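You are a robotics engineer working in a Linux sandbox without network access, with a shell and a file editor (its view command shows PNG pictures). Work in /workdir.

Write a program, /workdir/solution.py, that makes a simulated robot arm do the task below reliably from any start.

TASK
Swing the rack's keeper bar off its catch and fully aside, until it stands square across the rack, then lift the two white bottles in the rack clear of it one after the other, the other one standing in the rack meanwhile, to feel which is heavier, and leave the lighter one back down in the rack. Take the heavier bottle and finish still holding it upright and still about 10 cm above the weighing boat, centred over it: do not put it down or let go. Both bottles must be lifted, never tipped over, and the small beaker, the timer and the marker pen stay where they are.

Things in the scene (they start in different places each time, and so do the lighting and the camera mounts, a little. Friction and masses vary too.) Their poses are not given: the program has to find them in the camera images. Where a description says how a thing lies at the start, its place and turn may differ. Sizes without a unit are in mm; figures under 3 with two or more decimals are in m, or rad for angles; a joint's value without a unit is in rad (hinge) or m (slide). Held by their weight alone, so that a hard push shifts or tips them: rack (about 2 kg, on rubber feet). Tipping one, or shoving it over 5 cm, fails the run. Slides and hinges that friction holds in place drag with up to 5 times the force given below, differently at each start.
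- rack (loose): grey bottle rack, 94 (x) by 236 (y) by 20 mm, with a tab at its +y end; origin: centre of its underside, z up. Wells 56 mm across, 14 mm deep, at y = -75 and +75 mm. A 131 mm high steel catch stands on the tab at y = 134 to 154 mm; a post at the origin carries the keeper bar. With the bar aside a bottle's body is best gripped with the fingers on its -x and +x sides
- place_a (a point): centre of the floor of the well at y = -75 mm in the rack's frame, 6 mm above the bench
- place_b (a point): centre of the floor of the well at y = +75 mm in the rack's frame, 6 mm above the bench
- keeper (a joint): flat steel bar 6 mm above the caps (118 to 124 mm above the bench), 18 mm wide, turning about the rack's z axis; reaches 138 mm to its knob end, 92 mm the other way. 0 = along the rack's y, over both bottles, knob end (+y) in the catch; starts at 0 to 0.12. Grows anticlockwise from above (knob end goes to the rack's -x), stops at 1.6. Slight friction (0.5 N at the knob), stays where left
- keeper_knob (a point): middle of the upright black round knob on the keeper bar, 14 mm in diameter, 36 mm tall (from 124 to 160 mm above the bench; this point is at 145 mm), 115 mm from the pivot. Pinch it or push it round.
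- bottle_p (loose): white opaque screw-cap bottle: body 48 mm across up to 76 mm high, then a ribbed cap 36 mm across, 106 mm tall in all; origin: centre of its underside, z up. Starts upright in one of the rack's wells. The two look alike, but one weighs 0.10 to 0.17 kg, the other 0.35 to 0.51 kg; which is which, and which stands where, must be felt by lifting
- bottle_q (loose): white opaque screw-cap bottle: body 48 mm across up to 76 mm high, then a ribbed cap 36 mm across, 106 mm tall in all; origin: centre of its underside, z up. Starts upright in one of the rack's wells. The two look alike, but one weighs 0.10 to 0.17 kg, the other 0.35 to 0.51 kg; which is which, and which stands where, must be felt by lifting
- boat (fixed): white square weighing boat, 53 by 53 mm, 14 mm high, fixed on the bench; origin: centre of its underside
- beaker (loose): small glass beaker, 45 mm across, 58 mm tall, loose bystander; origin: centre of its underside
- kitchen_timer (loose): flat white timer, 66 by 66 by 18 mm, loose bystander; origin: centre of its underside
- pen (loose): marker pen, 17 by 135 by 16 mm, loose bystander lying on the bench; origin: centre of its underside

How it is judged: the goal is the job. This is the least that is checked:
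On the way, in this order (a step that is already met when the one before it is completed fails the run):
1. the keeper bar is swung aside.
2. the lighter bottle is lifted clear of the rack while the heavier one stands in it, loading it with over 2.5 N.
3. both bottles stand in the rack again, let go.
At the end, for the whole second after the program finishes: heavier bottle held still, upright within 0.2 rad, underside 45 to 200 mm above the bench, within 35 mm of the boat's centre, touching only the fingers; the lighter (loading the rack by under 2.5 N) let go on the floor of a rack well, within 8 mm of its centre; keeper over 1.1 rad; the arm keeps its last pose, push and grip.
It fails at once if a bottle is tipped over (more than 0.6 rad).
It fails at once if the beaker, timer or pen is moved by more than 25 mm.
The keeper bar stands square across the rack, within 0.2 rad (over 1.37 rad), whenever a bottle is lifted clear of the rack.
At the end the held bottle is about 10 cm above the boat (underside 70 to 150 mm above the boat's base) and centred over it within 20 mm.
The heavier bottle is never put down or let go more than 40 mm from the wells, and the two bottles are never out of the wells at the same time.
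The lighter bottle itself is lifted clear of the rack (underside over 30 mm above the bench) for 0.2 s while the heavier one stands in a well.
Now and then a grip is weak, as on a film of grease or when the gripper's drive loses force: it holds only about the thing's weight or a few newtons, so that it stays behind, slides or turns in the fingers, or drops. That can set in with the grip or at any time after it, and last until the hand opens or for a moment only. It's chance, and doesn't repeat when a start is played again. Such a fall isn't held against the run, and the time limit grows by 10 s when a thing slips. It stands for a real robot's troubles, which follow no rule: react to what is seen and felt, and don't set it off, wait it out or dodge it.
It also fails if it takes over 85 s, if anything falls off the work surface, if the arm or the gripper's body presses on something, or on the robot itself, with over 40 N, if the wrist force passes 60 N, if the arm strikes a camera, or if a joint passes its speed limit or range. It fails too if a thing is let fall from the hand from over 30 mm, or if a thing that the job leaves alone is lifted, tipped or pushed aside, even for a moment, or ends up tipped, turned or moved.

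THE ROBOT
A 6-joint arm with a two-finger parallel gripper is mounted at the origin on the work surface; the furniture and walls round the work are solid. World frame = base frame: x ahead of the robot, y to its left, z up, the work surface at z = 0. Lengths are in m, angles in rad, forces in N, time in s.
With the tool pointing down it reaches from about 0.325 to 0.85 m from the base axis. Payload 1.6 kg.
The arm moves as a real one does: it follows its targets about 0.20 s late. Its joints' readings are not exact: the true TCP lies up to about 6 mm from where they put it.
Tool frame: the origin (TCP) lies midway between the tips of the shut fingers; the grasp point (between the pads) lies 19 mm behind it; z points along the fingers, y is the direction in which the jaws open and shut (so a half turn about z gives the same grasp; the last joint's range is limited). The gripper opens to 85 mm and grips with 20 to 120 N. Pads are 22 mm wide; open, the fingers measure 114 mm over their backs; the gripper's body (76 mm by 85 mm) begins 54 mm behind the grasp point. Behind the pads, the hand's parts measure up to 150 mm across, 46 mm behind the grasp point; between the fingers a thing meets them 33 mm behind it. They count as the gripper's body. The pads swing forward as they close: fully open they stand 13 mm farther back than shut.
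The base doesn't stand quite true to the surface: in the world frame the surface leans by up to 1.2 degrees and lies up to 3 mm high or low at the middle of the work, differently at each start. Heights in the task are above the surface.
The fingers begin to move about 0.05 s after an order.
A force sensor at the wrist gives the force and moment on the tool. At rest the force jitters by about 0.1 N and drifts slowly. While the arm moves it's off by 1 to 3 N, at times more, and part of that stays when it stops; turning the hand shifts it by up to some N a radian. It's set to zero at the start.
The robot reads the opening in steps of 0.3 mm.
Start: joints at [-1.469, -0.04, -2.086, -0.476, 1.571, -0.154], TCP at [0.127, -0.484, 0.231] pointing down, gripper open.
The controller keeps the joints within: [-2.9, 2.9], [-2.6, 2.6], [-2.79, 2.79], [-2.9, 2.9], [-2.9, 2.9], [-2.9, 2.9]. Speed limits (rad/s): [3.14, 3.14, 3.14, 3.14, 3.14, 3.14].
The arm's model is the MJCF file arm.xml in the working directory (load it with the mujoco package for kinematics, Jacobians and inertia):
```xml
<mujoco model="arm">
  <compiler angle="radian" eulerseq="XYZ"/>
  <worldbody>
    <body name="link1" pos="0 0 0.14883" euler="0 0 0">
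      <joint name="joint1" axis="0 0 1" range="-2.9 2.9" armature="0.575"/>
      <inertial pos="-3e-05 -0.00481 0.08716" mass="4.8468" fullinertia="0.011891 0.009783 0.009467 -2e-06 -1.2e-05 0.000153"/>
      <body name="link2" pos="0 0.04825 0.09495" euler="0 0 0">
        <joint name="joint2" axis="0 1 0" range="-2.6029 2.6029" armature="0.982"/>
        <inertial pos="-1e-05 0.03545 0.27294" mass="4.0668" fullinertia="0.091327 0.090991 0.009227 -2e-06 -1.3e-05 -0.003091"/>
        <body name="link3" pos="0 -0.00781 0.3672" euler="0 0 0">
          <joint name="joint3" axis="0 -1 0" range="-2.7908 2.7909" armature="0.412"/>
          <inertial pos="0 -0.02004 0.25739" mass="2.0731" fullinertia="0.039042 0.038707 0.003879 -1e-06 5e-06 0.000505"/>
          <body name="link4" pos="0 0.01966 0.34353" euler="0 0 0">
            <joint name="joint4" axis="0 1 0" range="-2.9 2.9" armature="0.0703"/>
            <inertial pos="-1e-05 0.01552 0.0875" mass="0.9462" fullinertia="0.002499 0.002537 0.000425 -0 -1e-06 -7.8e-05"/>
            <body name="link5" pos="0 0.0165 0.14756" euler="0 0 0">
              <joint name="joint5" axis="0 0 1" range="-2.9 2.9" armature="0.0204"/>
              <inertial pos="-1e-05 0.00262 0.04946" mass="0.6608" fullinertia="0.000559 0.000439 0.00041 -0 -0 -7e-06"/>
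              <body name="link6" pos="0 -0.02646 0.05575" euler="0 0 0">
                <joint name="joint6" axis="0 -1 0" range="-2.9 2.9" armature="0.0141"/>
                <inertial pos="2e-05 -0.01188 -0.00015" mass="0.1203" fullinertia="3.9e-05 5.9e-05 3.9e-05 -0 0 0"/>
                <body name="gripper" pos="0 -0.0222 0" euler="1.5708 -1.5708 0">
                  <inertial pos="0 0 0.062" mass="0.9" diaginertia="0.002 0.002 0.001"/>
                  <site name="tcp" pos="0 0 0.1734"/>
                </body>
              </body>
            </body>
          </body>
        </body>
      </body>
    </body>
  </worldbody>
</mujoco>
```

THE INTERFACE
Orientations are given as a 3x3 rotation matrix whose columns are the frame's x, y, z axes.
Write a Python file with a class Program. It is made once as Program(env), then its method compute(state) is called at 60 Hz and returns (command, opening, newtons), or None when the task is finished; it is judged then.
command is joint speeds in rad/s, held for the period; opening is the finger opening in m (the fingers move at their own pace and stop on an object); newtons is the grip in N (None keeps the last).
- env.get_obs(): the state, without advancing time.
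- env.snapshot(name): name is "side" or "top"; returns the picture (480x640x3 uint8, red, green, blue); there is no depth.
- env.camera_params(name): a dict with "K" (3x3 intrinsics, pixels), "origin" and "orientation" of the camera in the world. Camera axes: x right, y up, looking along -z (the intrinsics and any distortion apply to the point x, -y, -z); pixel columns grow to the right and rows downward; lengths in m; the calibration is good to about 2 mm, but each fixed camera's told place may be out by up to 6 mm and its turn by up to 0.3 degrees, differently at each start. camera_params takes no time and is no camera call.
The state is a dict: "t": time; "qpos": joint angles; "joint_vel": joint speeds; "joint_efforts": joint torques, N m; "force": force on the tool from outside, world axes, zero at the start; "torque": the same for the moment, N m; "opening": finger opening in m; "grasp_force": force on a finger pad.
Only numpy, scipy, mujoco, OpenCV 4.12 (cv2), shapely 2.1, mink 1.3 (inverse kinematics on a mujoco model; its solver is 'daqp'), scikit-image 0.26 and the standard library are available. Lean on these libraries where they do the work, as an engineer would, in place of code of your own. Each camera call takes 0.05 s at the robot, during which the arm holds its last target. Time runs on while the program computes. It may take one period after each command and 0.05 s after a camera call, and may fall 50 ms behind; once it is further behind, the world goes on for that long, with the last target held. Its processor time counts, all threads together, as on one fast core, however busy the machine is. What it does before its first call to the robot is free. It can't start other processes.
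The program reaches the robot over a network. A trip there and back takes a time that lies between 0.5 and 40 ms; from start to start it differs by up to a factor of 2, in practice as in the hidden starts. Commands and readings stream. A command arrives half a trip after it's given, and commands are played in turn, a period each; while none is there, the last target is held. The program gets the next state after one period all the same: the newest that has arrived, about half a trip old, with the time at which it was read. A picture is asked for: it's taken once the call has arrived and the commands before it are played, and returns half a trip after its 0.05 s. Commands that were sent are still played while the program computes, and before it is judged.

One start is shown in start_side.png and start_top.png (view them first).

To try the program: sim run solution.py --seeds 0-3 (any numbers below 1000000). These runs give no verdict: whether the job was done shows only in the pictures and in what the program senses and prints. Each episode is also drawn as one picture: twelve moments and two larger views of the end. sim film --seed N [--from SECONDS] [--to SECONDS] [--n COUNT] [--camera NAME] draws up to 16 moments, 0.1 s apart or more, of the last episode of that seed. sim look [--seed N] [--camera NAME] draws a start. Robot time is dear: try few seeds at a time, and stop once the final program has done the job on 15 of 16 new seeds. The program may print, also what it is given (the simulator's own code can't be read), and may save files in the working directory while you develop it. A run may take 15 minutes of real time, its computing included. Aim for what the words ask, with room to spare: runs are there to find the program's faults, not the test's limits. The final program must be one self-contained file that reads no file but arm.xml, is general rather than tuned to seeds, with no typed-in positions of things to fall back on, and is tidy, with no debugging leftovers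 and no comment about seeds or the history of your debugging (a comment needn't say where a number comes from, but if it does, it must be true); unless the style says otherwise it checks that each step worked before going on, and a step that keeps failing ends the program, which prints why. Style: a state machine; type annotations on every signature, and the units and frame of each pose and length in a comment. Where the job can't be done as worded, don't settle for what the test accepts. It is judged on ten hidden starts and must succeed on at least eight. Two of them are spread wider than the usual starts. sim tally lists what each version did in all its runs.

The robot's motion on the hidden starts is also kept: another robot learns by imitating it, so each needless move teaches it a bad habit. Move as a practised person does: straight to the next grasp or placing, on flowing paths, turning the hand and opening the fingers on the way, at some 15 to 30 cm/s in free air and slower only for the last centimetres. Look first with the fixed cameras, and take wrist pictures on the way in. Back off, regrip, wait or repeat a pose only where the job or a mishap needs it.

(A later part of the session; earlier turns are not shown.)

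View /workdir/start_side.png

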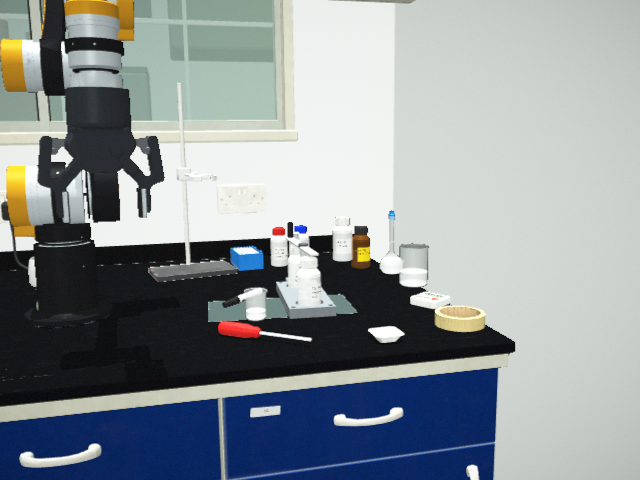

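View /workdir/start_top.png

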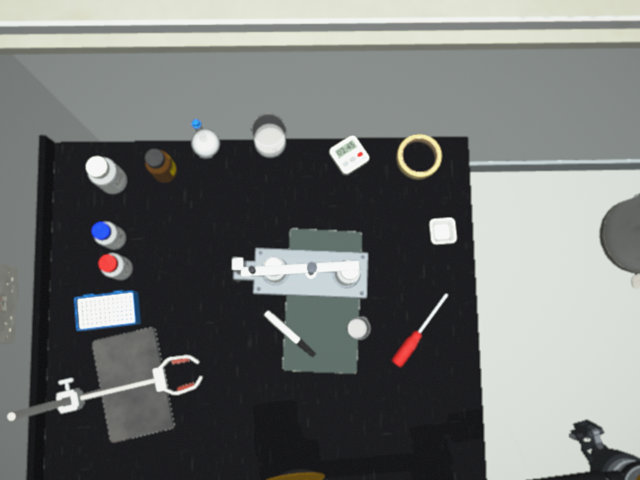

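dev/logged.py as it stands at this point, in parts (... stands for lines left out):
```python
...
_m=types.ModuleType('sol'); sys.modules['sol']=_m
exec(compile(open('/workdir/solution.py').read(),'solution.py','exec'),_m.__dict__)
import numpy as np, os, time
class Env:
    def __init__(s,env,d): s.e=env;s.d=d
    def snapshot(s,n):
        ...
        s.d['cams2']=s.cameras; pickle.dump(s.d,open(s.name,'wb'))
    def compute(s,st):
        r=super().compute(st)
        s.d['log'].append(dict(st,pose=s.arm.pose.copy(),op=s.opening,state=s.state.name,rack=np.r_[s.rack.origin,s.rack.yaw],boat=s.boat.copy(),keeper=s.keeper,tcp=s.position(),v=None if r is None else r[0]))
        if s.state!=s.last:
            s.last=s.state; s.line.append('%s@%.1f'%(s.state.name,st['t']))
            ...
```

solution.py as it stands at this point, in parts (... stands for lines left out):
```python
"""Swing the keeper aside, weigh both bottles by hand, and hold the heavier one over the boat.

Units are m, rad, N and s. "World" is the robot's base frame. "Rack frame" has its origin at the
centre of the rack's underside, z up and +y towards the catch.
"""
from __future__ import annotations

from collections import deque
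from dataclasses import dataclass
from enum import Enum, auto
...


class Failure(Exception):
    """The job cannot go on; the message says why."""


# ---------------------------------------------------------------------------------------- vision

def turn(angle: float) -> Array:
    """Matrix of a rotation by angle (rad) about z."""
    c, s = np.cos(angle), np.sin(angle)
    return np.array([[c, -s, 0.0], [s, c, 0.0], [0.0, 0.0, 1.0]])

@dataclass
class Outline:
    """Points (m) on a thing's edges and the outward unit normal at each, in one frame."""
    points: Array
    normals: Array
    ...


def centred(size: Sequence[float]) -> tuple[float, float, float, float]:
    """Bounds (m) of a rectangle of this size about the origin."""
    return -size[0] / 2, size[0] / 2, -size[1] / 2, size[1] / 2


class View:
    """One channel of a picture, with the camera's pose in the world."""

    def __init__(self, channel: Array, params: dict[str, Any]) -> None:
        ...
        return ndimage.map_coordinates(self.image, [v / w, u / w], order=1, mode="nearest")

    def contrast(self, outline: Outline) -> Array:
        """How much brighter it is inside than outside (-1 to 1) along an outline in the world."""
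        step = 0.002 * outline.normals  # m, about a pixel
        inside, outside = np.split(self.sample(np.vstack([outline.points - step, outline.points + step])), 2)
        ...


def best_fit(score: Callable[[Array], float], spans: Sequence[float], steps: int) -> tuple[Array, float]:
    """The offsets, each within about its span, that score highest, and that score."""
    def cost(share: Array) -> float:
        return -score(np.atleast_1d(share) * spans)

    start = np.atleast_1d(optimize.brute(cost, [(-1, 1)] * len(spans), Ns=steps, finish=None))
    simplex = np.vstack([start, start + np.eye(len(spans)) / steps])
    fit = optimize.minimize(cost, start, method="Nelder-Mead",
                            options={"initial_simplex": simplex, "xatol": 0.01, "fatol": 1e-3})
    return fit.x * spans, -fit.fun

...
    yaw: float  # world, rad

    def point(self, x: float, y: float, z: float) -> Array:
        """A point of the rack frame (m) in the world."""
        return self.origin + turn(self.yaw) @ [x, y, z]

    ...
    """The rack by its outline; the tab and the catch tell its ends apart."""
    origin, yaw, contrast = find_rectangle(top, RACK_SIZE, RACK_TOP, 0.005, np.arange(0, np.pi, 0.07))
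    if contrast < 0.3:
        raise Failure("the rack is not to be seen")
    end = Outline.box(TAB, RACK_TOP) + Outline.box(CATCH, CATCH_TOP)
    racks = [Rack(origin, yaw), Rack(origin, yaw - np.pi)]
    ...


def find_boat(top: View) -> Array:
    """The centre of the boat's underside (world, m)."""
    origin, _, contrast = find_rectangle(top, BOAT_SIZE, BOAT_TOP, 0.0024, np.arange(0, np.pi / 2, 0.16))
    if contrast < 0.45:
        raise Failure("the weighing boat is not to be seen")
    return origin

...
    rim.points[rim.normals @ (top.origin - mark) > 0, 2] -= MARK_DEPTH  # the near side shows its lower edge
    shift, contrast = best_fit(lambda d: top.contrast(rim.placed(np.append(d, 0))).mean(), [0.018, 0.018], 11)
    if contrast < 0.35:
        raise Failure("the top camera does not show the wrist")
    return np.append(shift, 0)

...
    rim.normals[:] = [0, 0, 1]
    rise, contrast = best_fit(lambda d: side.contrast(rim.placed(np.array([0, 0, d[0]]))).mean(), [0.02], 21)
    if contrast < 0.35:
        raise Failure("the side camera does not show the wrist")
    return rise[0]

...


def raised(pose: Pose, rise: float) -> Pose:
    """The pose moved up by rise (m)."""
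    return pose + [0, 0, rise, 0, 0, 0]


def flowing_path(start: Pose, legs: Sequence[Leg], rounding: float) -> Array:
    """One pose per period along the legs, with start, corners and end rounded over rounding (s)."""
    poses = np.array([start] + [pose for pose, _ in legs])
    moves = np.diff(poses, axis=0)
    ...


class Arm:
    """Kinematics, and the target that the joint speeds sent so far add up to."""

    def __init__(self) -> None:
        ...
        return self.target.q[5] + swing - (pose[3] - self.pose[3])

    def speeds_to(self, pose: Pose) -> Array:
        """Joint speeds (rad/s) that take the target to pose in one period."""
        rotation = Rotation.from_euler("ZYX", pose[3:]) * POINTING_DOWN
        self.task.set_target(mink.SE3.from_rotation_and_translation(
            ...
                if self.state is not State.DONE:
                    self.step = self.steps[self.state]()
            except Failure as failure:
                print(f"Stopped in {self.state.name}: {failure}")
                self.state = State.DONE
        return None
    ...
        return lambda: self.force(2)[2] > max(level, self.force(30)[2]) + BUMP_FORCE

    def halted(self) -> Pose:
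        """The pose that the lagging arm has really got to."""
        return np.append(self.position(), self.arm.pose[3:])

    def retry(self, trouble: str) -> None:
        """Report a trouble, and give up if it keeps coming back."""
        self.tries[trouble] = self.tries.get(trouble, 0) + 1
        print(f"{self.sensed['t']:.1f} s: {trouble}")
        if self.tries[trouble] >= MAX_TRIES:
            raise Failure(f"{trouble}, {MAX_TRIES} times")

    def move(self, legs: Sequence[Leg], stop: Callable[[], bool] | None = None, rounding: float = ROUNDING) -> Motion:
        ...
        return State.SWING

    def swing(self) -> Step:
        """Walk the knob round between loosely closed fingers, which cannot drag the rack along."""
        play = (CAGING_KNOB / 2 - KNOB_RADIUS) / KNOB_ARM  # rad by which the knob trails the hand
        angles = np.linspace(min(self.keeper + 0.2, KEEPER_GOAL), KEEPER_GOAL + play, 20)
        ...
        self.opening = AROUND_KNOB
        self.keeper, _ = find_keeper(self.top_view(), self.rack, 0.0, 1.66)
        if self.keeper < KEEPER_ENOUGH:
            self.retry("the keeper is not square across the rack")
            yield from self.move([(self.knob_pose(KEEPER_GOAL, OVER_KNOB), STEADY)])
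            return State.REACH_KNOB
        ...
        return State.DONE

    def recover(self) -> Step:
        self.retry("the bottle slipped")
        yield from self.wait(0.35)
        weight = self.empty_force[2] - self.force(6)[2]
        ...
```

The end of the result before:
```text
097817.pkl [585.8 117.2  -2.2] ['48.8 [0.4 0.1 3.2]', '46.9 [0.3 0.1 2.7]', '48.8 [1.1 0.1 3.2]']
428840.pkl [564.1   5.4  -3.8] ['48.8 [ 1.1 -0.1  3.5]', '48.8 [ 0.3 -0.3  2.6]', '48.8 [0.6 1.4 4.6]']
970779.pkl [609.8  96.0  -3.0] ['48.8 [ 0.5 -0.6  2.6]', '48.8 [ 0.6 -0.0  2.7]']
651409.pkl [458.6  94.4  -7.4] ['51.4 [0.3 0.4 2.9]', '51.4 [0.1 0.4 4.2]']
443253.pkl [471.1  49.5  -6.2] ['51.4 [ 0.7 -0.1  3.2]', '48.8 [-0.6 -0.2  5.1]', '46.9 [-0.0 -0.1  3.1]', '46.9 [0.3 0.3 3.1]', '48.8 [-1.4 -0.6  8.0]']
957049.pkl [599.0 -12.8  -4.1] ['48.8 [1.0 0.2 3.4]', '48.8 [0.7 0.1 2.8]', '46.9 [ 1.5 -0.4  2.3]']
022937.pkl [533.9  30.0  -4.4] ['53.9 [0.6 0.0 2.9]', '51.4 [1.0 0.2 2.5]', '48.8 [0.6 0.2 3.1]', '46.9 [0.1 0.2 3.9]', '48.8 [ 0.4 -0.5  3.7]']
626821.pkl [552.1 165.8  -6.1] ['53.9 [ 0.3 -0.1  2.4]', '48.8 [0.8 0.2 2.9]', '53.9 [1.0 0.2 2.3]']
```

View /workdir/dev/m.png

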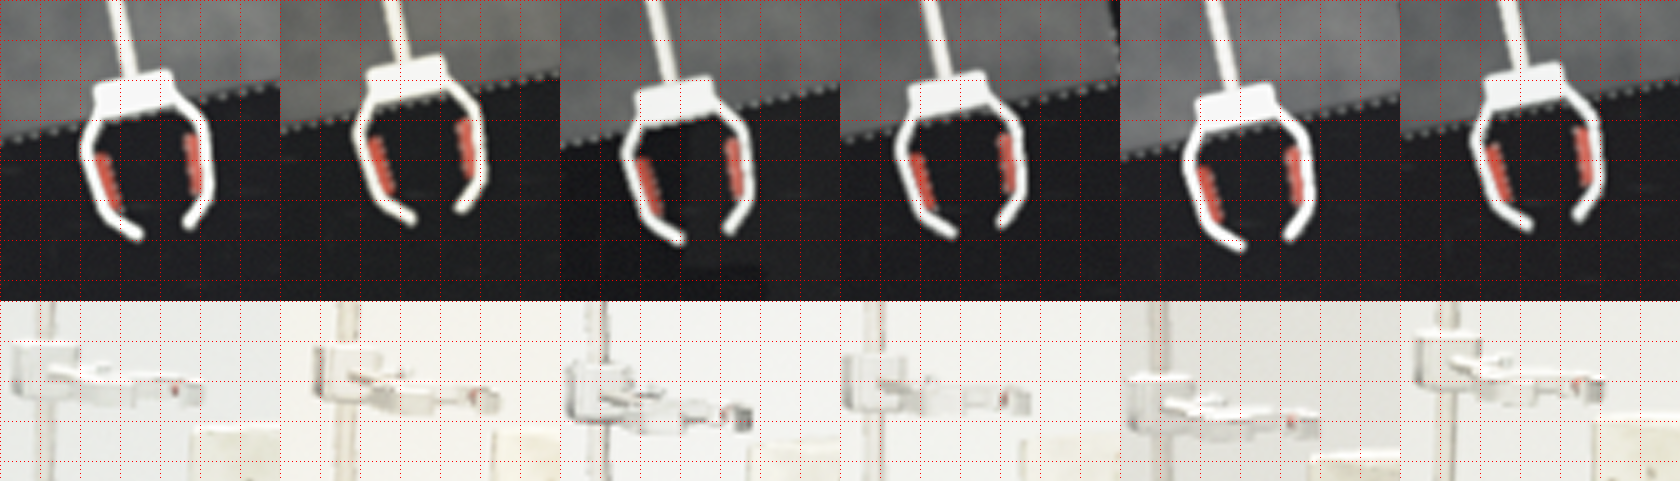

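```bash
cd /workdir; cat > solution.py <<'E'
"""Swing the keeper aside, weigh both bottles by hand, and hold the heavier one over the boat.

Units are m, rad, N and s. "World" is the robot's base frame. The "rack frame" has its origin at
the centre of the rack's underside, z up and +y towards the catch.

The bottles are taken by their caps with the hand leaning outwards about the jaws' axis. The pads
stay upright that way, and the long wrist rides above the tall equipment on the bench.
"""
from __future__ import annotations

from collections import Counter, deque
from dataclasses import dataclass
from enum import Enum, auto
from typing import Any, Callable, Generator, Sequence

import cv2
import mink
import mujoco
import numpy as np
from scipy import ndimage, optimize, signal
from scipy.spatial.transform import Rotation
from shapely import LineString, Point

Array = np.ndarray
Pose = np.ndarray  # TCP in the world: x, y, z (m); yaw, pitch, roll (rad) from pointing down
Leg = tuple[Pose, float]  # a pose to go to, and the speed (m/s) on the way there

PERIOD = 1 / 60  # s
UP = np.array([0.0, 0.0, 1.0])

# The rack: lengths in m in the rack frame, so heights are above the bench.
RACK_SIZE = (0.094, 0.236)
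RACK_TOP = 0.020
WELL_Y = (-0.075, 0.075)
WELL_FLOOR = 0.006
TAB = (-0.020, 0.020, 0.118, 0.163)  # x from, x to, y from, y to
CATCH = (-0.008, 0.016, 0.134, 0.156)
CATCH_TOP = 0.131  # the head of the pivot is about as high
BAR = (-0.009, 0.009, -0.092, 0.138)  # at keeper angle 0
BAR_TOP = 0.124
KNOB_ARM = 0.115
KNOB_RADIUS = 0.007
KNOB_TOP = 0.160

# The other things: sizes in m, heights above their own undersides.
BODY_RADIUS = 0.024
BODY_HEIGHT = 0.076
CAP_RADIUS = 0.018
BOTTLE_HEIGHT = 0.106
BOAT_SIZE = (0.053, 0.053)
BOAT_TOP = 0.014
BEAKER_HEIGHT = 0.058

# The wrist, along the tool's axis (m). The mark is the orange lid on top of it.
MARK_BEHIND_TCP = 0.272
MARK_RADIUS = 0.031
MARK_DEPTH = 0.017
SENSOR_BEHIND_TCP = 0.165

# Things are looked for in a square that covers the arm's reach ahead of the base (world, m).
SEARCH_CENTRE = np.array([0.57, 0.0])
SEARCH_HALF_WIDTH = 0.50

# Heights of the TCP above the bench (m).
KNOB_HEIGHT = 0.143
OVER_KNOB = 0.182
OVER_BAR = 0.152

# A held bottle (m).
HANG = 0.083  # from the TCP down to its underside
SLIDE = BOTTLE_HEIGHT - HANG  # how far it can slide down and still be held
WEIGHING_RISE = 0.050  # clear of the rack even if it has slid
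FINAL_HEIGHT = 0.110  # of its underside above the bench
CLEARANCE = 0.016  # from the things it passes

# The hand: openings in m, angles in rad, force in N.
OPEN = 0.056  # astride the knob or a cap
CAGING_KNOB = 0.021
ON_CAP_EDGE = 0.0341  # the pads close further than this once they have only the cap's edge
LEAN = 0.2
SKEW = 0.55  # of the jaws from the rack's y, so that the knuckles pass beside the catch
GRIP_FORCE = 25.0

# Speeds of the TCP (m/s), of the hand's turning (rad/s), and the time to round a corner (s).
FAST = 0.28
BRISK = 0.22
STEADY = 0.16
GENTLE = 0.10
LANDING = 0.03
TURN_RATE = 1.5
ROUNDING = 0.5

KEEPER_GOAL = 1.54  # rad: square across the rack, just short of the stop
KEEPER_ENOUGH = 1.45  # rad
BUMP_FORCE = 8.0  # N: more than the force sensor is off by in motion
TOUCH_FORCE = 3.0  # N: the same in a slow descent
WEIGHT_GAP = 1.0  # N: the least difference of weights that is believed
MAX_TRIES = 6


class Failure(Exception):
    """The job cannot go on; the message says why."""


# ---------------------------------------------------------------------------------------- vision

def turn(angle: float) -> Array:
    """Matrix of a rotation by angle (rad) about z."""
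    c, s = np.cos(angle), np.sin(angle)
    return np.array([[c, -s, 0.0], [s, c, 0.0], [0.0, 0.0, 1.0]])


def unit(vectors: Array) -> Array:
    return vectors / np.linalg.norm(vectors, axis=-1, keepdims=True)


def centred(size: Sequence[float]) -> tuple[float, float, float, float]:
    """Bounds (m) of a rectangle of this size about the origin."""
    return -size[0] / 2, size[0] / 2, -size[1] / 2, size[1] / 2


@dataclass
class Outline:
    """Points (m) on a thing's edges and the outward unit normal at each, in one frame."""
    points: Array
    normals: Array

    @staticmethod
    def box(bounds: Sequence[float], height: float) -> Outline:
        """A level rectangle at a height (m); bounds are x from, x to, y from, y to (m)."""
        x0, x1, y0, y1 = bounds
        corners = np.array([[x0, y0, height], [x1, y0, height], [x1, y1, height], [x0, y1, height]])
        points, normals = [], []
        for a, b in zip(corners, np.roll(corners, -1, axis=0)):
            along = np.linspace(0.1, 0.9, max(3, int(np.linalg.norm(b - a) / 0.005)))
            points.append(a + np.outer(along, b - a))
            normals.append(np.tile(unit(np.cross(b - a, UP)), (len(along), 1)))
        return Outline(np.vstack(points), np.vstack(normals))

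    @staticmethod
    def circle(centre: Array, axis: Array, radius: float) -> Outline:
        """A circle (centre and radius in m) about a roughly upright unit axis."""
        angles = np.linspace(0, 2 * np.pi, 48, endpoint=False)
        normals = unit(np.cross(axis, np.column_stack([np.cos(angles), np.sin(angles), 0 * angles])))
        return Outline(centre + radius * normals, normals)

    @staticmethod
    def cylinder(top: Array, axis: Array, radius: float, length: float, eye: Array) -> Outline:
        """A cylinder's silhouette as seen from eye above it; top is the centre of its upper face (m)."""
        rim = Outline.circle(top, axis, radius)
        rim.points[rim.normals @ (eye - top) > 0] -= length * axis
        return rim

    def placed(self, origin: Array, yaw: float = 0.0) -> Outline:
        """The outline turned by yaw (rad) and then moved by origin (m)."""
        rotation = turn(yaw).T
        return Outline(self.points @ rotation + origin, self.normals @ rotation)

    def part(self, chosen: Array) -> Outline:
        return Outline(self.points[chosen], self.normals[chosen])

    def __add__(self, other: Outline) -> Outline:
        return Outline(np.vstack([self.points, other.points]), np.vstack([self.normals, other.normals]))


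class View:
    """One channel of a picture, with the camera's pose in the world."""

    def __init__(self, channel: Array, camera: dict[str, Any]) -> None:
        self.image = channel.astype(np.float32)
        self.origin = np.array(camera["origin"], float)  # world, m
        self.to_pixels = np.array(camera["K"]) @ np.diag([1, -1, -1]) @ np.array(camera["orientation"]).T

    @staticmethod
    def whiteness(picture: Array, camera: dict[str, Any]) -> View:
        return View(np.minimum(picture[..., 0], picture[..., 2]), camera)

    @staticmethod
    def orangeness(picture: Array, camera: dict[str, Any]) -> View:
        return View(cv2.subtract(picture[..., 0], picture[..., 2]), camera)

    def contrast(self, outline: Outline) -> Array:
        """How much brighter it is inside than outside (-1 to 1) along an outline in the world."""
        step = 0.002 * outline.normals  # m, about a pixel
        u, v, w = self.to_pixels @ (np.vstack([outline.points - step, outline.points + step]) - self.origin).T
        inside, outside = ndimage.map_coordinates(self.image, [v / w, u / w], order=1, mode="nearest").reshape(2, -1)
        return (inside - outside) / (np.abs(inside - outside) + 40.0)

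    def plan(self, corner: Array, yaw: float, cell: float, cells: int) -> Array:
        """The level plane from corner (world, m) as a square grid of cells (m) turned by yaw (rad)."""
        homography = self.to_pixels @ np.column_stack([cell * turn(yaw)[:, :2], corner - self.origin])
        return cv2.warpPerspective(self.image, homography, (cells, cells),
                                   flags=cv2.INTER_LINEAR | cv2.WARP_INVERSE_MAP, borderMode=cv2.BORDER_REPLICATE)

    def at_height(self, point: Array, height: float) -> Array:
        """The world point (m) at this height (m) on the line of sight through point."""
        ray = point - self.origin
        return self.origin + ray * (height - self.origin[2]) / ray[2]


@dataclass
class Rack:
    origin: Array  # world, m
    yaw: float  # world, rad

    def point(self, x: float, y: float, z: float) -> Array:
        """A point of the rack frame (m) in the world."""
        return self.origin + turn(self.yaw) @ [x, y, z]

    def on_bar(self, keeper: float, along: float, z: float) -> Array:
        """The world point (m) that far (m) along the bar from its pivot, z (m) above the bench."""
        return self.point(-along * np.sin(keeper), along * np.cos(keeper), z)

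    def well(self, index: int) -> Array:
        """The centre of a well's floor (world, m)."""
        return self.point(0, WELL_Y[index], WELL_FLOOR)


def best_fit(score: Callable[[Array], float], spans: Sequence[float], steps: int) -> tuple[Array, float]:
    """The offsets, each within about its span, that score highest, and that score."""
    def cost(share: Array) -> float:
        return -score(np.atleast_1d(share) * spans)

    start = np.atleast_1d(optimize.brute(cost, [(-1, 1)] * len(spans), Ns=steps, finish=None))
    simplex = np.vstack([start, start + np.eye(len(spans)) / steps])
    fit = optimize.minimize(cost, start, method="Nelder-Mead",
                            options={"initial_simplex": simplex, "xatol": 0.01, "fatol": 1e-3})
    return fit.x * spans, -fit.fun


def find_rectangle(top: View, size: Sequence[float], height: float, cell: float,
                   yaws: Array) -> tuple[Array, float, float]:
    """The likeliest bright level rectangle of this size and height, on a grid of cells (all m).

    Returns the point on the bench below its centre (world, m), its yaw (rad) and its contrast.
    """
    half_x, half_y = (round(side / 2 / cell) for side in size)
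    candidates = []
    for yaw in yaws:
        corner = np.append(SEARCH_CENTRE, height) - turn(yaw) @ [SEARCH_HALF_WIDTH, SEARCH_HALF_WIDTH, 0]
        plan = top.plan(corner, yaw, cell, int(2 * SEARCH_HALF_WIDTH / cell))
        dx, dy = cv2.Sobel(plan, -1, 1, 0), cv2.Sobel(plan, -1, 0, 1)
        norm = cv2.magnitude(dx, dy) + 80.0
        dx, dy = cv2.blur(dx / norm, (1, 2 * half_y - 3)), cv2.blur(dy / norm, (2 * half_x - 3, 1))
        sides = [dx[half_y:-half_y, :-2 * half_x], -dx[half_y:-half_y, 2 * half_x:],
                 dy[:-2 * half_y, half_x:-half_x], -dy[2 * half_y:, half_x:-half_x]]
        weakest = cv2.min(cv2.min(sides[0], sides[1]), cv2.min(sides[2], sides[3]))
        _, score, _, (column, row) = cv2.minMaxLoc(sum(sides) + weakest)
        centre = corner + turn(yaw) @ [(column + half_x) * cell, (row + half_y) * cell, -height]
        candidates.append((score, centre, yaw))
    _, centre, yaw = max(candidates, key=lambda candidate: candidate[0])
    outline = Outline.box(centred(size), height)
    offset, contrast = best_fit(
        lambda d: top.contrast(outline.placed(centre + [d[0], d[1], 0], yaw + d[2])).mean(),
        [cell, cell, yaws[1] - yaws[0]], 3)
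    return centre + [offset[0], offset[1], 0], yaw + offset[2], contrast


def find_keeper(top: View, rack: Rack, most: float) -> tuple[float, float]:
    """The keeper's angle (rad) between 0 and most, and the contrast of the bar's outline there."""
    bar = Outline.box(BAR, BAR_TOP)
    bar = bar.part(np.abs(bar.points[:, 1]) > 0.02)
    offset, contrast = best_fit(lambda d: top.contrast(bar.placed(rack.origin, rack.yaw + most / 2 + d[0])).mean(),
                                [most / 2], int(most / 0.02))
    return most / 2 + offset[0], contrast


def find_rack(top: View) -> Rack:
    """The rack by its outline; the tab, the catch and the bar tell its ends apart."""
    origin, yaw, contrast = find_rectangle(top, RACK_SIZE, RACK_TOP, 0.005, np.arange(0, np.pi, 0.07))
    if contrast < 0.3:
        raise Failure("the rack is not to be seen")
    end = Outline.box(TAB, RACK_TOP) + Outline.box(CATCH, CATCH_TOP)
    return max([Rack(origin, yaw), Rack(origin, yaw - np.pi)],
               key=lambda rack: top.contrast(end.placed(origin, rack.yaw)).mean() + find_keeper(top, rack, 0.14)[1])


def find_boat(top: View) -> Array:
    """The centre of the boat's underside (world, m)."""
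    origin, _, contrast = find_rectangle(top, BOAT_SIZE, BOAT_TOP, 0.0024, np.arange(0, np.pi / 2, 0.16))
    if contrast < 0.45:
        raise Failure("the weighing boat is not to be seen")
    return origin


def bottle_outline(top: View, base: Array) -> Outline:
    """How the top camera sees a bottle that stands at base (world, m)."""
    body = Outline.cylinder(base + BODY_HEIGHT * UP, UP, BODY_RADIUS, BODY_HEIGHT, top.origin)
    return body + Outline.circle(base + BOTTLE_HEIGHT * UP, UP, CAP_RADIUS)


def find_new_bottle(top: View, before: View, near: Array) -> Array | None:
    """The underside (world, m) of a bottle standing near a point where there was none before."""
    outline = bottle_outline(top, near)

    def novelty(d: Array) -> float:
        moved = outline.placed(np.append(d, 0))
        return top.contrast(moved).mean() - max(before.contrast(moved).mean(), 0)

    offset, score = best_fit(novelty, [0.09, 0.09], 37)
    if score < 0.2:
        return None
    base = near + np.append(offset, 0)
    offset, _ = best_fit(lambda d: top.contrast(bottle_outline(top, base + np.append(d, 0))).mean(), [0.005, 0.005], 5)
    return base + np.append(offset, 0)


def mark_shift(top: View, mark: Array, axis: Array) -> Array:
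    """How far (world, m, level) the top camera sees the wrist's mark from where it is expected."""
    rim = Outline.cylinder(mark, axis, MARK_RADIUS, MARK_DEPTH, top.origin)
    shift, contrast = best_fit(lambda d: top.contrast(rim.placed(np.append(d, 0))).mean(), [0.018, 0.018], 11)
    if contrast < 0.3:
        raise Failure("the top camera does not show the wrist")
    return np.append(shift, 0)


def mark_rise(side: View, mark: Array, axis: Array) -> float:
    """How far (m) the side camera sees the wrist's mark above where it is expected."""
    rim = Outline.circle(mark, axis, MARK_RADIUS)
    sight = unit(mark - side.origin)
    skyline = rim.part(rim.normals @ sight * (1 if axis @ sight < 0 else -1) > 0.8)
    skyline.normals[:] = axis
    rise, contrast = best_fit(lambda d: side.contrast(skyline.placed(d[0] * UP)).mean(), [0.02], 21)
    if contrast < 0.3:
        raise Failure("the side camera does not show the wrist")
    return rise[0]


def rack_rise(side: View, rack: Rack) -> float:
    """How far (m) the side camera sees the rack above where it is expected."""
    upper = Outline.box(centred(RACK_SIZE), RACK_TOP).placed(rack.origin, rack.yaw)
    lower = Outline.box(centred(RACK_SIZE), 0.0).placed(rack.origin, rack.yaw)
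    edges = upper + lower.part(np.sum(lower.normals * (side.origin - lower.points), axis=1) > 0)
    sight = unit(rack.origin - side.origin)
    edges.normals = unit(np.cross(np.cross(edges.normals, UP), sight))
    across = np.cross(sight, UP)
    shift, _ = best_fit(lambda d: np.abs(side.contrast(edges.placed(d[0] * across + d[1] * UP))).mean(),
                        [0.015, 0.018], 13)
    return shift[1]


# ---------------------------------------------------------------------------------------- motion

POINTING_DOWN = Rotation.from_matrix([[0, 1, 0], [1, 0, 0], [0, 0, -1]])  # jaws along world x


def moved(pose: Pose, shift: Array) -> Pose:
    """The pose shifted by a world vector (m)."""
    return np.append(pose[:3] + shift, pose[3:])


def raised(pose: Pose, rise: float) -> Pose:
    """The pose moved up by rise (m)."""
    return moved(pose, rise * UP)


def apart(a: Array, b: Array) -> float:
    """The level distance (m) between two world points or poses."""
    return float(np.linalg.norm(a[:2] - b[:2]))


def flowing_path(start: Pose, legs: Sequence[Leg], rounding: float) -> Array:
    """One pose per period along the legs, with start, corners and end rounded over rounding (s)."""
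    poses = np.array([start] + [pose for pose, _ in legs])
    moves = np.diff(poses, axis=0)
    durations = np.maximum(np.linalg.norm(moves[:, :3], axis=1) / [speed for _, speed in legs],
                           np.abs(moves[:, 3]) / TURN_RATE)
    times = np.append(0, np.cumsum(durations))
    ticks = np.arange(-rounding / 2, times[-1] + rounding / 2 + PERIOD, PERIOD)
    straight = np.column_stack([np.interp(ticks, times, column) for column in poses.T])
    window = signal.windows.hann(int(rounding / PERIOD) | 1)
    return ndimage.convolve1d(straight, window / window.sum(), axis=0, mode="nearest")


class Arm:
    """Kinematics, and the target that the joint speeds sent so far add up to."""

    def __init__(self) -> None:
        model = mujoco.MjModel.from_xml_path("arm.xml")
        self.target = mink.Configuration(model)
        self.probe = mink.Configuration(model)
        self.task = mink.FrameTask("tcp", "site", position_cost=1.0, orientation_cost=1.0)
        self.limits = [mink.ConfigurationLimit(model),
                       mink.VelocityLimit(model, {model.joint(i).name: 2.6 for i in range(model.njnt)})]
        self.pose: Pose = np.zeros(6)  # of the target

    def start_at(self, joints: Array) -> None:
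        self.target.update(joints)
        tool = self.tool(joints)
        angles = (Rotation.from_matrix(tool[:3, :3]) * POINTING_DOWN.inv()).as_euler("ZYX")
        self.pose = np.append(tool[:3, 3], angles)

    def tool(self, joints: Array) -> Array:
        """The tool frame in the world (4 x 4, m) at these joint angles (rad)."""
        self.probe.update(joints)
        return self.probe.get_transform_frame_to_world("tcp", "site").as_matrix()

    def last_joint(self, pose: Pose) -> float:
        """Roughly the last joint's angle (rad) at a pose."""
        swing = np.arctan2(pose[1], pose[0]) - np.arctan2(self.pose[1], self.pose[0])
        return self.target.q[5] + swing - (pose[3] - self.pose[3])

    def speeds_to(self, pose: Pose) -> Array:
        """Joint speeds (rad/s) that take the target to pose in one period."""
        rotation = Rotation.from_euler("ZYX", pose[3:]) * POINTING_DOWN
        self.task.set_target(mink.SE3.from_rotation_and_translation(
            mink.SO3.from_matrix(rotation.as_matrix()), pose[:3]))
        speeds = mink.solve_ik(self.target, [self.task], PERIOD, "daqp", damping=1e-6, limits=self.limits)
        self.target.integrate_inplace(speeds, PERIOD)
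        self.pose = pose
        return speeds


# --------------------------------------------------------------------------------- state machine

class State(Enum):
    LOOK = auto()
    REACH_KNOB = auto()
    ALIGN = auto()
    SWING = auto()
    REACH_BOTTLE = auto()
    GRIP = auto()
    WEIGH = auto()
    PUT_BACK = auto()
    PRESENT = auto()
    RECOVER = auto()
    FIND_BOTTLE = auto()
    DONE = auto()


Motion = Generator[Pose, None, bool]  # yields a pose per period; returns whether it ran to its end
Step = Generator[Pose, None, State]  # yields a pose per period; returns the next state


class Program:
    def __init__(self, env: Any) -> None:
        cv2.setNumThreads(1)
        self.env = env
        self.arm = Arm()
        self.cameras = {name: dict(env.camera_params(name)) for name in ("top", "side")}
        self.steps: dict[State, Callable[[], Step]] = {
            State.LOOK: self.look, State.REACH_KNOB: self.reach_knob, State.ALIGN: self.align,
            State.SWING: self.swing, State.REACH_BOTTLE: self.reach_bottle, State.GRIP: self.grip,
            State.WEIGH: self.weigh, State.PUT_BACK: self.put_back, State.PRESENT: self.present,
            State.RECOVER: self.recover, State.FIND_BOTTLE: self.find_bottle}
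        self.state = State.LOOK
        self.step = self.look()
        self.troubles: Counter[str] = Counter()

        # What is sensed and ordered.
        self.sensed: dict[str, Any] = {}
        self.wrenches: deque[Array] = deque(maxlen=30)  # the latest forces (N) and moments (N m), world axes
        self.weak_for = 0.0  # s for which the pads have not been pressing properly
        self.sag = np.zeros(3)  # world, m: the TCP as read at rest, less its target
        self.opening = OPEN  # m

        # What is known of the scene.
        self.first_picture = np.zeros((0, 0, 3), np.uint8)
        self.rack = Rack(np.zeros(3), 0.0)
        self.boat = np.zeros(3)  # world, m
        self.keeper = 0.0  # rad
        self.weights: dict[int, float] = {}  # N, by well
        self.heavier: int | None = None  # its well

        # The bottle being worked on.
        self.well = 0  # an index into WELL_Y
        self.spot = np.zeros(3)  # world, m: where its underside stands or last stood
        self.empty_force = 0.0  # N, upwards: the reading with nothing in the hand

        # How the hand is held (rad).
        self.jaw_yaw = 0.0  # world: the jaws along the rack's x
        self.lean = 0.0  # roll that leans the wrist from the knob towards the pivot
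        self.grip_turn = 0.0  # from jaw_yaw to the jaws at the bottles

    def compute(self, state: dict[str, Any]) -> tuple[Array, float, float] | None:
        self.sensed = state
        self.wrenches.append(np.append(state["force"], state["torque"]))
        self.weak_for = self.weak_for + PERIOD if state["grasp_force"] < GRIP_FORCE / 2 else 0.0
        while self.state is not State.DONE:
            try:
                return self.arm.speeds_to(next(self.step)), self.opening, GRIP_FORCE
            except StopIteration as finished:
                self.state = finished.value
                if self.state is not State.DONE:
                    self.step = self.steps[self.state]()
            except Failure as failure:
                print(f"Stopped in {self.state.name}: {failure}")
                self.state = State.DONE
        return None

    def retry(self, trouble: str) -> None:
        """Report a trouble, and give up if it keeps coming back."""
        self.troubles[trouble] += 1
        if self.troubles[trouble] >= MAX_TRIES:
            raise Failure(f"{trouble}, {MAX_TRIES} times")
        print(f"{self.sensed['t']:.1f} s: {trouble}")

    # Sensing.

    def wrench(self, samples: int) -> Array:
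        """The mean of the latest forces (N) and moments (N m) at the wrist, in world axes."""
        return np.mean(list(self.wrenches)[-samples:], axis=0)

    def reached(self) -> Pose:
        """The pose that the lagging arm has really got to."""
        return np.append(self.arm.tool(self.sensed["qpos"])[:3, 3] - self.sag, self.arm.pose[3:])

    def top_view(self) -> View:
        return View.whiteness(self.env.snapshot("top"), self.cameras["top"])

    def at_rest(self) -> bool:
        return np.abs(self.sensed["joint_vel"]).max() < 0.012

    def bumped(self) -> bool:
        return self.wrench(2)[2] > self.wrench(30)[2] + BUMP_FORCE

    def holds_cap(self) -> bool:
        return ON_CAP_EDGE < self.sensed["opening"] < 2 * CAP_RADIUS + 0.003 and self.weak_for == 0

    def slipping(self) -> bool:
        return self.sensed["opening"] < ON_CAP_EDGE or self.weak_for > 0.2

    def lost(self) -> bool:
        return self.sensed["opening"] < 2 * CAP_RADIUS - 0.008

    def off_contact(self, push: Array) -> Array:
        """The level unit vector (world) away from where push, a wrench, acts on the held bottle's underside."""
        lever = SENSOR_BEHIND_TCP * self.arm.tool(self.sensed["qpos"])[:3, 2] - HANG * UP
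        return unit(np.cross(push[3:] - np.cross(lever, push[:3]), UP))

    # Moving.

    def move(self, legs: Sequence[Leg], stop: Callable[[], bool] | None = None, rounding: float = ROUNDING) -> Motion:
        for pose in flowing_path(self.arm.pose, legs, rounding):
            if stop and stop():
                return False
            yield pose
        return True

    def wait(self, seconds: float, stop: Callable[[], bool] | None = None) -> Motion:
        for _ in range(round(seconds / PERIOD)):
            if stop and stop():
                return False
            yield self.arm.pose
        return True

    def back_off(self, rise: float) -> Motion:
        """Take the target back at once to rise (m) above where the arm has got to."""
        return (yield from self.move([(raised(self.reached(), rise), FAST)], rounding=0.05))

    def knob_pose(self, keeper: float, height: float, along: float = KNOB_ARM) -> Pose:
        """The jaws astride the bar at a keeper angle (rad); height above the bench, along from the pivot (m)."""
        return np.array([*self.rack.on_bar(keeper, along, height), self.jaw_yaw + keeper, 0.0, self.lean])

    def cap_pose(self, base: Array) -> Pose:
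        """The jaws on the cap of an upright bottle whose underside is at base (world, m)."""
        return np.array([*(base + HANG * UP), self.jaw_yaw + self.grip_turn, 0.0, self.lean])

    def above_bench(self, pose: Pose, height: float) -> Pose:
        """The pose with its TCP at a height (m) above the bench."""
        return raised(pose, self.rack.origin[2] + height - pose[2])

    def carry_legs(self, goal: Pose) -> list[Leg]:
        """The straight way to goal for the held bottle, rising over whatever of the rack is in between."""
        rack, here = self.rack, self.arm.pose
        if apart(here, goal) < 0.01:
            return [(goal, STEADY)]
        track = LineString([here[:2], goal[:2]])
        things = [  # a shape in plan (world), the radius around it, and its height above the bench (m)
            (LineString([rack.on_bar(self.keeper, end, 0)[:2] for end in BAR[2:]]), BAR[1], CATCH_TOP),
            (Point(rack.on_bar(self.keeper, KNOB_ARM, 0)[:2]), KNOB_RADIUS, KNOB_TOP),
            (Point(rack.point(0, np.mean(CATCH[2:]), 0)[:2]), CATCH[1], CATCH_TOP),
            (Point(rack.well(1 - self.well)[:2]), BODY_RADIUS, WELL_FLOOR + BOTTLE_HEIGHT)]
        shares, tops = [], []
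        for shape, radius, height in things:
            crossing = track.intersection(shape.buffer(radius + BODY_RADIUS + CLEARANCE))
            if not crossing.is_empty:
                shares += [track.project(Point(end), normalized=True) for end in crossing.coords]
                tops.append(height)
        margin = min(0.015 / track.length, 0.3)  # the bottle is high up within 15 mm of either end
        level = rack.origin[2] + max(tops, default=BEAKER_HEIGHT) + CLEARANCE + SLIDE + HANG
        legs = []
        for share in (min(shares + [margin]), max(shares, default=1 - margin)):
            pose = here + share * (goal - here)
            legs.append((raised(pose, max(level - pose[2], 0)), BRISK))
        return legs + [(goal, STEADY)]

    def turn_to(self, well: int) -> None:
        self.well, self.spot = well, self.rack.well(well)

    # The states.

    def look(self) -> Step:
        """Find the rack, the keeper and the boat, and choose how to hold the hand."""
        self.first_picture = self.env.snapshot("top")
        top = View.whiteness(self.first_picture, self.cameras["top"])
        self.rack = find_rack(top)
        self.keeper, _ = find_keeper(top, self.rack, 0.2)
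        self.boat = find_boat(top)
        self.arm.start_at(self.env.get_obs()["qpos"])
        outwards = np.arctan2(self.rack.origin[1], self.rack.origin[0])
        self.grip_turn = np.pi / 2 + np.copysign(SKEW, np.sin(outwards - self.rack.yaw - 0.15))
        for jaw_yaw in sorted(self.rack.yaw + np.pi * np.arange(-2, 3), key=lambda yaw: abs(yaw - self.arm.pose[3])):
            self.jaw_yaw, self.lean = jaw_yaw, LEAN * np.cos(jaw_yaw - self.rack.yaw)
            poses = [self.knob_pose(0, 0), self.knob_pose(KEEPER_GOAL, 0), self.cap_pose(self.boat),
                     self.cap_pose(self.rack.well(0)), self.cap_pose(self.rack.well(1))]
            if all(abs(self.arm.last_joint(pose)) < 2.7 for pose in poses):
                yield self.arm.pose
                return State.REACH_KNOB
        raise Failure("the hand cannot turn far enough for this rack")

    def reach_knob(self) -> Step:
        """Come down astride the knob from the pivot's side."""
        if not (yield from self.move([(self.knob_pose(self.keeper, OVER_KNOB, KNOB_ARM - 0.03), FAST),
                                      (self.knob_pose(self.keeper, KNOB_HEIGHT), 0.12)], self.bumped)):
            yield from self.back_off(0.03)
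            self.retry("the hand bumped into something on its way to the knob")
        yield from self.wait(0.5, self.at_rest)
        return State.ALIGN

    def align(self) -> Step:
        """Cancel the errors of cameras and joints by seeing the wrist next to the rack."""
        top, side = self.env.snapshot("top"), self.env.snapshot("side")
        tool = self.arm.tool(self.env.get_obs()["qpos"])
        self.sag = tool[:3, 3] - self.arm.pose[:3]
        axis = -tool[:3, 2]
        mark = self.arm.pose[:3] + MARK_BEHIND_TCP * axis
        shift = mark_shift(View.orangeness(top, self.cameras["top"]), mark, axis)
        rise = mark_rise(View.orangeness(side, self.cameras["side"]), mark, axis)
        self.cameras["top"]["origin"] = self.cameras["top"]["origin"] - shift
        self.cameras["side"]["origin"] = self.cameras["side"]["origin"] - rise * UP
        self.rack.origin = self.rack.origin - shift
        bench = self.rack.origin[2] + rack_rise(View.whiteness(side, self.cameras["side"]), self.rack)
        view = View.whiteness(top, self.cameras["top"])
        self.rack.origin = view.at_height(self.rack.origin, bench)
        self.boat = view.at_height(self.boat - shift, bench)
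        yield self.arm.pose
        knob = self.knob_pose(self.keeper, KNOB_HEIGHT)
        return State.SWING if np.linalg.norm(knob[:3] - self.arm.pose[:3]) < 0.025 else State.REACH_KNOB

    def swing(self) -> Step:
        """Walk the knob round between loosely closed fingers, which cannot drag the rack along."""
        play = (CAGING_KNOB / 2 - KNOB_RADIUS) / KNOB_ARM  # rad by which the knob trails the hand
        angles = np.linspace(min(self.keeper + 0.2, KEEPER_GOAL), KEEPER_GOAL + play, 20)
        legs = [(self.knob_pose(angle, KNOB_HEIGHT), STEADY if angle < KEEPER_GOAL - 0.1 else GENTLE)
                for angle in angles]
        for tick, pose in enumerate(flowing_path(self.arm.pose, legs, ROUNDING)):
            if tick * PERIOD > ROUNDING:  # by now the fingers are centred on the knob's circle
                self.opening = CAGING_KNOB
            yield pose
        yield from self.wait(0.15)
        self.keeper, contrast = find_keeper(self.top_view(), self.rack, 1.66)
        self.opening = OPEN
        if contrast < 0.06:
            raise Failure("the keeper bar is not to be seen")
        if self.keeper < KEEPER_ENOUGH:
            self.retry("the keeper is not square across the rack")
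            yield from self.move([(self.knob_pose(KEEPER_GOAL, OVER_KNOB), STEADY)])
            return State.REACH_KNOB
        self.turn_to(min((0, 1), key=lambda well: apart(self.rack.well(well), self.boat)))
        return State.REACH_BOTTLE

    def reach_bottle(self) -> Step:
        """Come down astride the bottle's cap."""
        here, goal = self.arm.pose, self.cap_pose(self.spot)
        over = self.above_bench(goal, OVER_BAR)
        if apart(here, goal) < 0.01:
            legs = []
        elif apart(here, self.knob_pose(self.keeper, 0)) < 0.02:
            legs = [(self.knob_pose(KEEPER_GOAL, OVER_BAR, KNOB_ARM - 0.04), STEADY), (over, BRISK)]
        elif here[2] < over[2]:
            legs = [(self.above_bench(here, OVER_BAR), BRISK), (over, BRISK)]
        else:
            legs = [(self.above_bench(goal, OVER_KNOB), BRISK)]
        if legs:
            legs.append((raised(goal, 0.02), STEADY))
        if not (yield from self.move(legs + [(goal, GENTLE)], self.bumped)):
            yield from self.back_off(0.01)
            self.retry("the hand bumped into something on its way to the bottle")
            return State.FIND_BOTTLE
        return State.GRIP

    def grip(self) -> Step:
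        """Close on the cap, reading the empty hand's force just before the pads touch."""
        yield from self.wait(0.12)
        self.opening = 0.0
        yield from self.wait(0.1)
        self.empty_force = self.wrench(7)[2]
        yield from self.wait(0.5, self.holds_cap)
        if self.holds_cap():
            return State.PRESENT if self.well == self.heavier else State.WEIGH
        missed = self.sensed["opening"] < ON_CAP_EDGE
        if self.sensed["opening"] > CAP_RADIUS + BODY_RADIUS:  # on the body: the bottle stands higher than thought
            self.spot = self.spot + 0.007 * UP
        self.retry("the fingers found no cap" if missed else "the grip on the cap is not firm")
        self.opening = OPEN
        yield from self.wait(0.3)
        return State.FIND_BOTTLE if missed else State.REACH_BOTTLE

    def weigh(self) -> Step:
        """Hold the bottle still, clear above its well, and feel its weight."""
        lifted = raised(self.cap_pose(self.rack.well(self.well)), WEIGHING_RISE)
        if not ((yield from self.move(self.carry_legs(lifted), self.slipping))
                and (yield from self.wait(0.65, self.slipping))):
            return State.RECOVER
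        weight = self.weights[self.well] = self.empty_force - self.wrench(18)[2]
        print(f"The bottle from well {'ab'[self.well]} weighs {weight:.2f} N")
        if len(self.weights) == 2:
            if abs(self.weights[0] - self.weights[1]) < WEIGHT_GAP:
                self.retry("the two weights cannot be told apart")
            else:
                self.heavier = max(self.weights, key=self.weights.__getitem__)
        return State.PRESENT if self.well == self.heavier else State.PUT_BACK

    def put_back(self) -> Step:
        """Stand the bottle in its well and turn to the other one."""
        if not (yield from self.set_down()):
            return State.RECOVER
        self.turn_to(1 - self.well)
        return State.REACH_BOTTLE

    def set_down(self) -> Motion:
        """Lower the bottle from above its well until it stands, and let go; False if it is lost first.

        A touch high above the floor is either a bottle that has slid in the fingers or the well's
        rim. A small step away from the point of contact gets off the rim and is harmless otherwise.
        """
        seat = raised(self.cap_pose(self.rack.well(self.well)), -0.0005)
        hanging = self.wrench(12)

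        def stopped() -> bool:
            return self.lost() or self.wrench(2)[2] > hanging[2] + TOUCH_FORCE

        legs = [(raised(seat, SLIDE), GENTLE)] if self.arm.pose[2] > seat[2] + SLIDE else []
        for may_be_rim in (True, False):
            if (yield from self.move(legs + [(seat, LANDING)], stopped)):
                yield from self.wait(0.15, stopped)
            if self.lost():
                return False
            if not (may_be_rim and stopped() and self.reached()[2] > seat[2] + 0.7 * (RACK_TOP - WELL_FLOOR)):
                break
            yield from self.back_off(0.004)
            pushes = []
            for pose in np.tile(self.arm.pose, (12, 1)):
                pushes.append(self.wrench(1) - hanging)
                yield pose
            step = 0.004 * self.off_contact(max(pushes, key=lambda push: push[2]))
            print(f"{self.sensed['t']:.1f} s: the bottle touched down early")
            seat, legs = moved(seat, step), [(moved(self.arm.pose, step), LANDING)]
            yield from self.wait(0.3, lambda: not stopped())
        self.opening = OPEN
        if stopped():
            yield from self.back_off(0.0)
        yield from self.wait(0.1)
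        return True

    def present(self) -> Step:
        """Carry the heavier bottle over the boat and come to rest there."""
        goal = self.cap_pose(self.boat + FINAL_HEIGHT * UP)
        if not ((yield from self.move(self.carry_legs(goal), self.slipping))
                and (yield from self.wait(0.6, self.slipping))):
            return State.RECOVER
        print("Holding the heavier bottle over the boat")
        return State.DONE

    def recover(self) -> Step:
        """After a slip: stand the bottle in its well if it is still held, then go for a fresh grip."""
        self.retry("the bottle slipped")
        if (yield from self.wait(0.3, self.lost)):
            seat = self.cap_pose(self.rack.well(self.well))
            way_back = self.carry_legs(raised(seat, WEIGHING_RISE))
            low_over_well = apart(self.arm.pose, seat) < 0.01 and self.arm.pose[2] < seat[2] + 1.2 * WEIGHING_RISE
            if (low_over_well or (yield from self.move(way_back, self.lost))) and (yield from self.set_down()):
                self.turn_to(self.well)
                return State.REACH_BOTTLE
        fell_from = self.reached()[:3] - HANG * UP
        self.opening = OPEN
        if apart(fell_from, self.spot) > 0.006 or fell_from[2] > self.spot[2] + 1.2 * WEIGHING_RISE:
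            self.spot = fell_from
            return State.FIND_BOTTLE
        yield from self.wait(0.2)
        return State.REACH_BOTTLE

    def find_bottle(self) -> Step:
        """Take the hand out of the top camera's way and see where the bottle stands now."""
        here = self.arm.pose
        high = self.above_bench(here, max(OVER_KNOB + 0.01, here[2] - self.rack.origin[2]))
        aside = np.append(turn(-0.14 / np.linalg.norm(here[:2])) @ high[:3], high[3:])
        yield from self.move([(high, BRISK), (aside, BRISK)])
        yield from self.wait(0.2)
        top, well = self.top_view(), self.rack.well(self.well)
        before = View.whiteness(self.first_picture, self.cameras["top"])
        base = find_new_bottle(top, before, np.append(self.spot[:2], self.rack.origin[2]))
        if base is not None and min(apart(base, self.rack.well(index)) for index in (0, 1)) > 0.015:
            self.spot = base
        elif apart(self.spot, well) < 0.05:
            self.spot = well
        else:
            raise Failure("the fallen bottle is not to be seen standing upright")
        return State.REACH_BOTTLE
E
sed -i "s/tcp=s.position()/tcp=s.reached()[:3]/" dev/logged.py
python - <<'E'
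s=open('/workdir/dev/logged.py').read()
s=s.replace("class Env:","""_bf=_m.best_fit
def bf(score,spans,steps):
    r=_bf(score,spans,steps); FITS.append('%s:%.2f'%(sys._getframe(1).f_code.co_name[-8:],r[1])); return r
FITS=[];_m.best_fit=bf
class Env:""").replace("s.save()\n        return r","s.save(); print(' '.join(FITS)); FITS.clear()\n        return r")
open('/workdir/dev/logged.py','w').write(s)
E
sim run dev/logged.py --seeds 44,8,11,2
```

```text
seed 44: ran (23.47 s, 0.21 s of it while the program computed)
  peaks (forces smoothed over 0.04 s; joint_speed as a share of its limit): {'wrist_N': 5.37, 'joint_speed': 0.5}
  printed:
    rack [489.5 140.5   0. ] 0.69 boat [ 612. -315.    0.] keeper 0.09
    rack [482.6 140.1  -8.7] 0.69 boat [ 606. -318.   -9.] keeper 0.09
    The bottle from well a weighs 1.32 N
    14.3 s: the bottle slipped
    The bottle from well b weighs 3.76 N
    Holding the heavier bottle over the boat
    keeper 1.609 LOOK@0.0 REACH_KNOB@0.3 ALIGN@4.1 SWING@4.3 REACH_BOTTLE@6.1 GRIP@7.9 WEIGH@8.2 PUT_BACK@9.7 REACH_BOTTLE@11.4 GRIP@13.4 WEIGH@13.8 RECOVER@14.3 REACH_BOTTLE@14.6 GRIP@15.5 WEIGH@15.9 PRESENT@17.4 DONE@22.1 r1799219427170470569.pkl
    ectangle:0.66 d_keeper:0.44 d_keeper:0.36 d_keeper:0.44 ectangle:0.75 rk_shift:0.78 ark_rise:0.80 ack_rise:0.43 d_keeper:0.29
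seed 8: ran (24.66 s, 0.42 s of it while the program computed)
  peaks (forces smoothed over 0.04 s; joint_speed as a share of its limit): {'wrist_N': 6.12, 'joint_speed': 0.5}
  printed:
    rack [560.1 170.2   0. ] 0.58 boat [ 613. -309.    0.] keeper 0.06
    rack [557.4 169.   -6.8] 0.58 boat [ 611. -312.   -7.] keeper 0.06
    The bottle from well a weighs 4.46 N
    The bottle from well b weighs 0.84 N
    Holding the heavier bottle over the boat
    keeper 1.544 LOOK@0.0 REACH_KNOB@0.4 ALIGN@4.5 SWING@4.7 REACH_BOTTLE@6.5 GRIP@8.3 WEIGH@8.6 PUT_BACK@10.1 REACH_BOTTLE@11.9 GRIP@13.9 WEIGH@14.2 PUT_BACK@15.7 REACH_BOTTLE@17.5 GRIP@19.5 PRESENT@19.8 DONE@23.2 r1799219427246856520.pkl
    ectangle:0.72 d_keeper:0.31 d_keeper:0.22 d_keeper:0.31 ectangle:0.76 rk_shift:0.79 ark_rise:0.78 ack_rise:0.51 d_keeper:0.29
seed 11: ran (24.14 s, 0.3 s of it while the program computed)
  peaks (forces smoothed over 0.04 s; joint_speed as a share of its limit): {'wrist_N': 5.64, 'joint_speed': 0.47}
  printed:
    rack [453.7  95.7   0. ] -0.46 boat [ 597. -337.    0.] keeper 0.02
    rack [458.   96.2  -7.5] -0.46 boat [ 602. -339.   -8.] keeper 0.02
    The bottle from well a weighs 4.23 N
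    The bottle from well b weighs 0.75 N
    Holding the heavier bottle over the boat
    keeper 1.513 LOOK@0.0 REACH_KNOB@0.3 ALIGN@4.2 SWING@4.3 REACH_BOTTLE@6.2 GRIP@7.9 WEIGH@8.3 PUT_BACK@9.8 REACH_BOTTLE@11.5 GRIP@13.4 WEIGH@13.8 PUT_BACK@15.2 REACH_BOTTLE@17.0 GRIP@19.0 PRESENT@19.3 DONE@22.7 r1799219427170474874.pkl
    ectangle:0.56 d_keeper:0.37 d_keeper:0.45 d_keeper:0.45 ectangle:0.76 rk_shift:0.78 ark_rise:0.76 ack_rise:0.41 d_keeper:0.45
seed 2: ran (22.09 s, 0.41 s of it while the program computed)
  peaks (forces smoothed over 0.04 s; joint_speed as a share of its limit): {'wrist_N': 5.24, 'joint_speed': 0.45}
  printed:
    rack [542.9  34.8   0. ] -0.2 boat [ 596. -166.    0.] keeper 0.01
    rack [534.3  32.4  -5.2] -0.2 boat [ 588. -169.   -5.] keeper 0.01
    The bottle from well a weighs 1.33 N
    14.5 s: the bottle slipped
    The bottle from well b weighs 4.32 N
    Holding the heavier bottle over the boat
    keeper 1.468 LOOK@0.0 REACH_KNOB@0.5 ALIGN@4.3 SWING@4.4 REACH_BOTTLE@6.3 GRIP@8.1 WEIGH@8.4 PUT_BACK@9.9 REACH_BOTTLE@11.7 GRIP@13.6 WEIGH@14.0 RECOVER@14.5 REACH_BOTTLE@14.8 GRIP@15.8 WEIGH@16.1 PRESENT@17.6 DONE@20.7 r1799219427160527310.pkl
    ectangle:0.59 d_keeper:0.29 d_keeper:0.37 d_keeper:0.37 ectangle:0.76 rk_shift:0.75 ark_rise:0.83 ack_rise:0.51 d_keeper:0.24
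seed 2 drawn, picture: /workdir/pics/film_16_2.png
seed 8 drawn, picture: /workdir/pics/film_16_8.png
seed 11 drawn, picture: /workdir/pics/film_16_11.png
seed 44 drawn, picture: /workdir/pics/film_16_44.png
4 run
```

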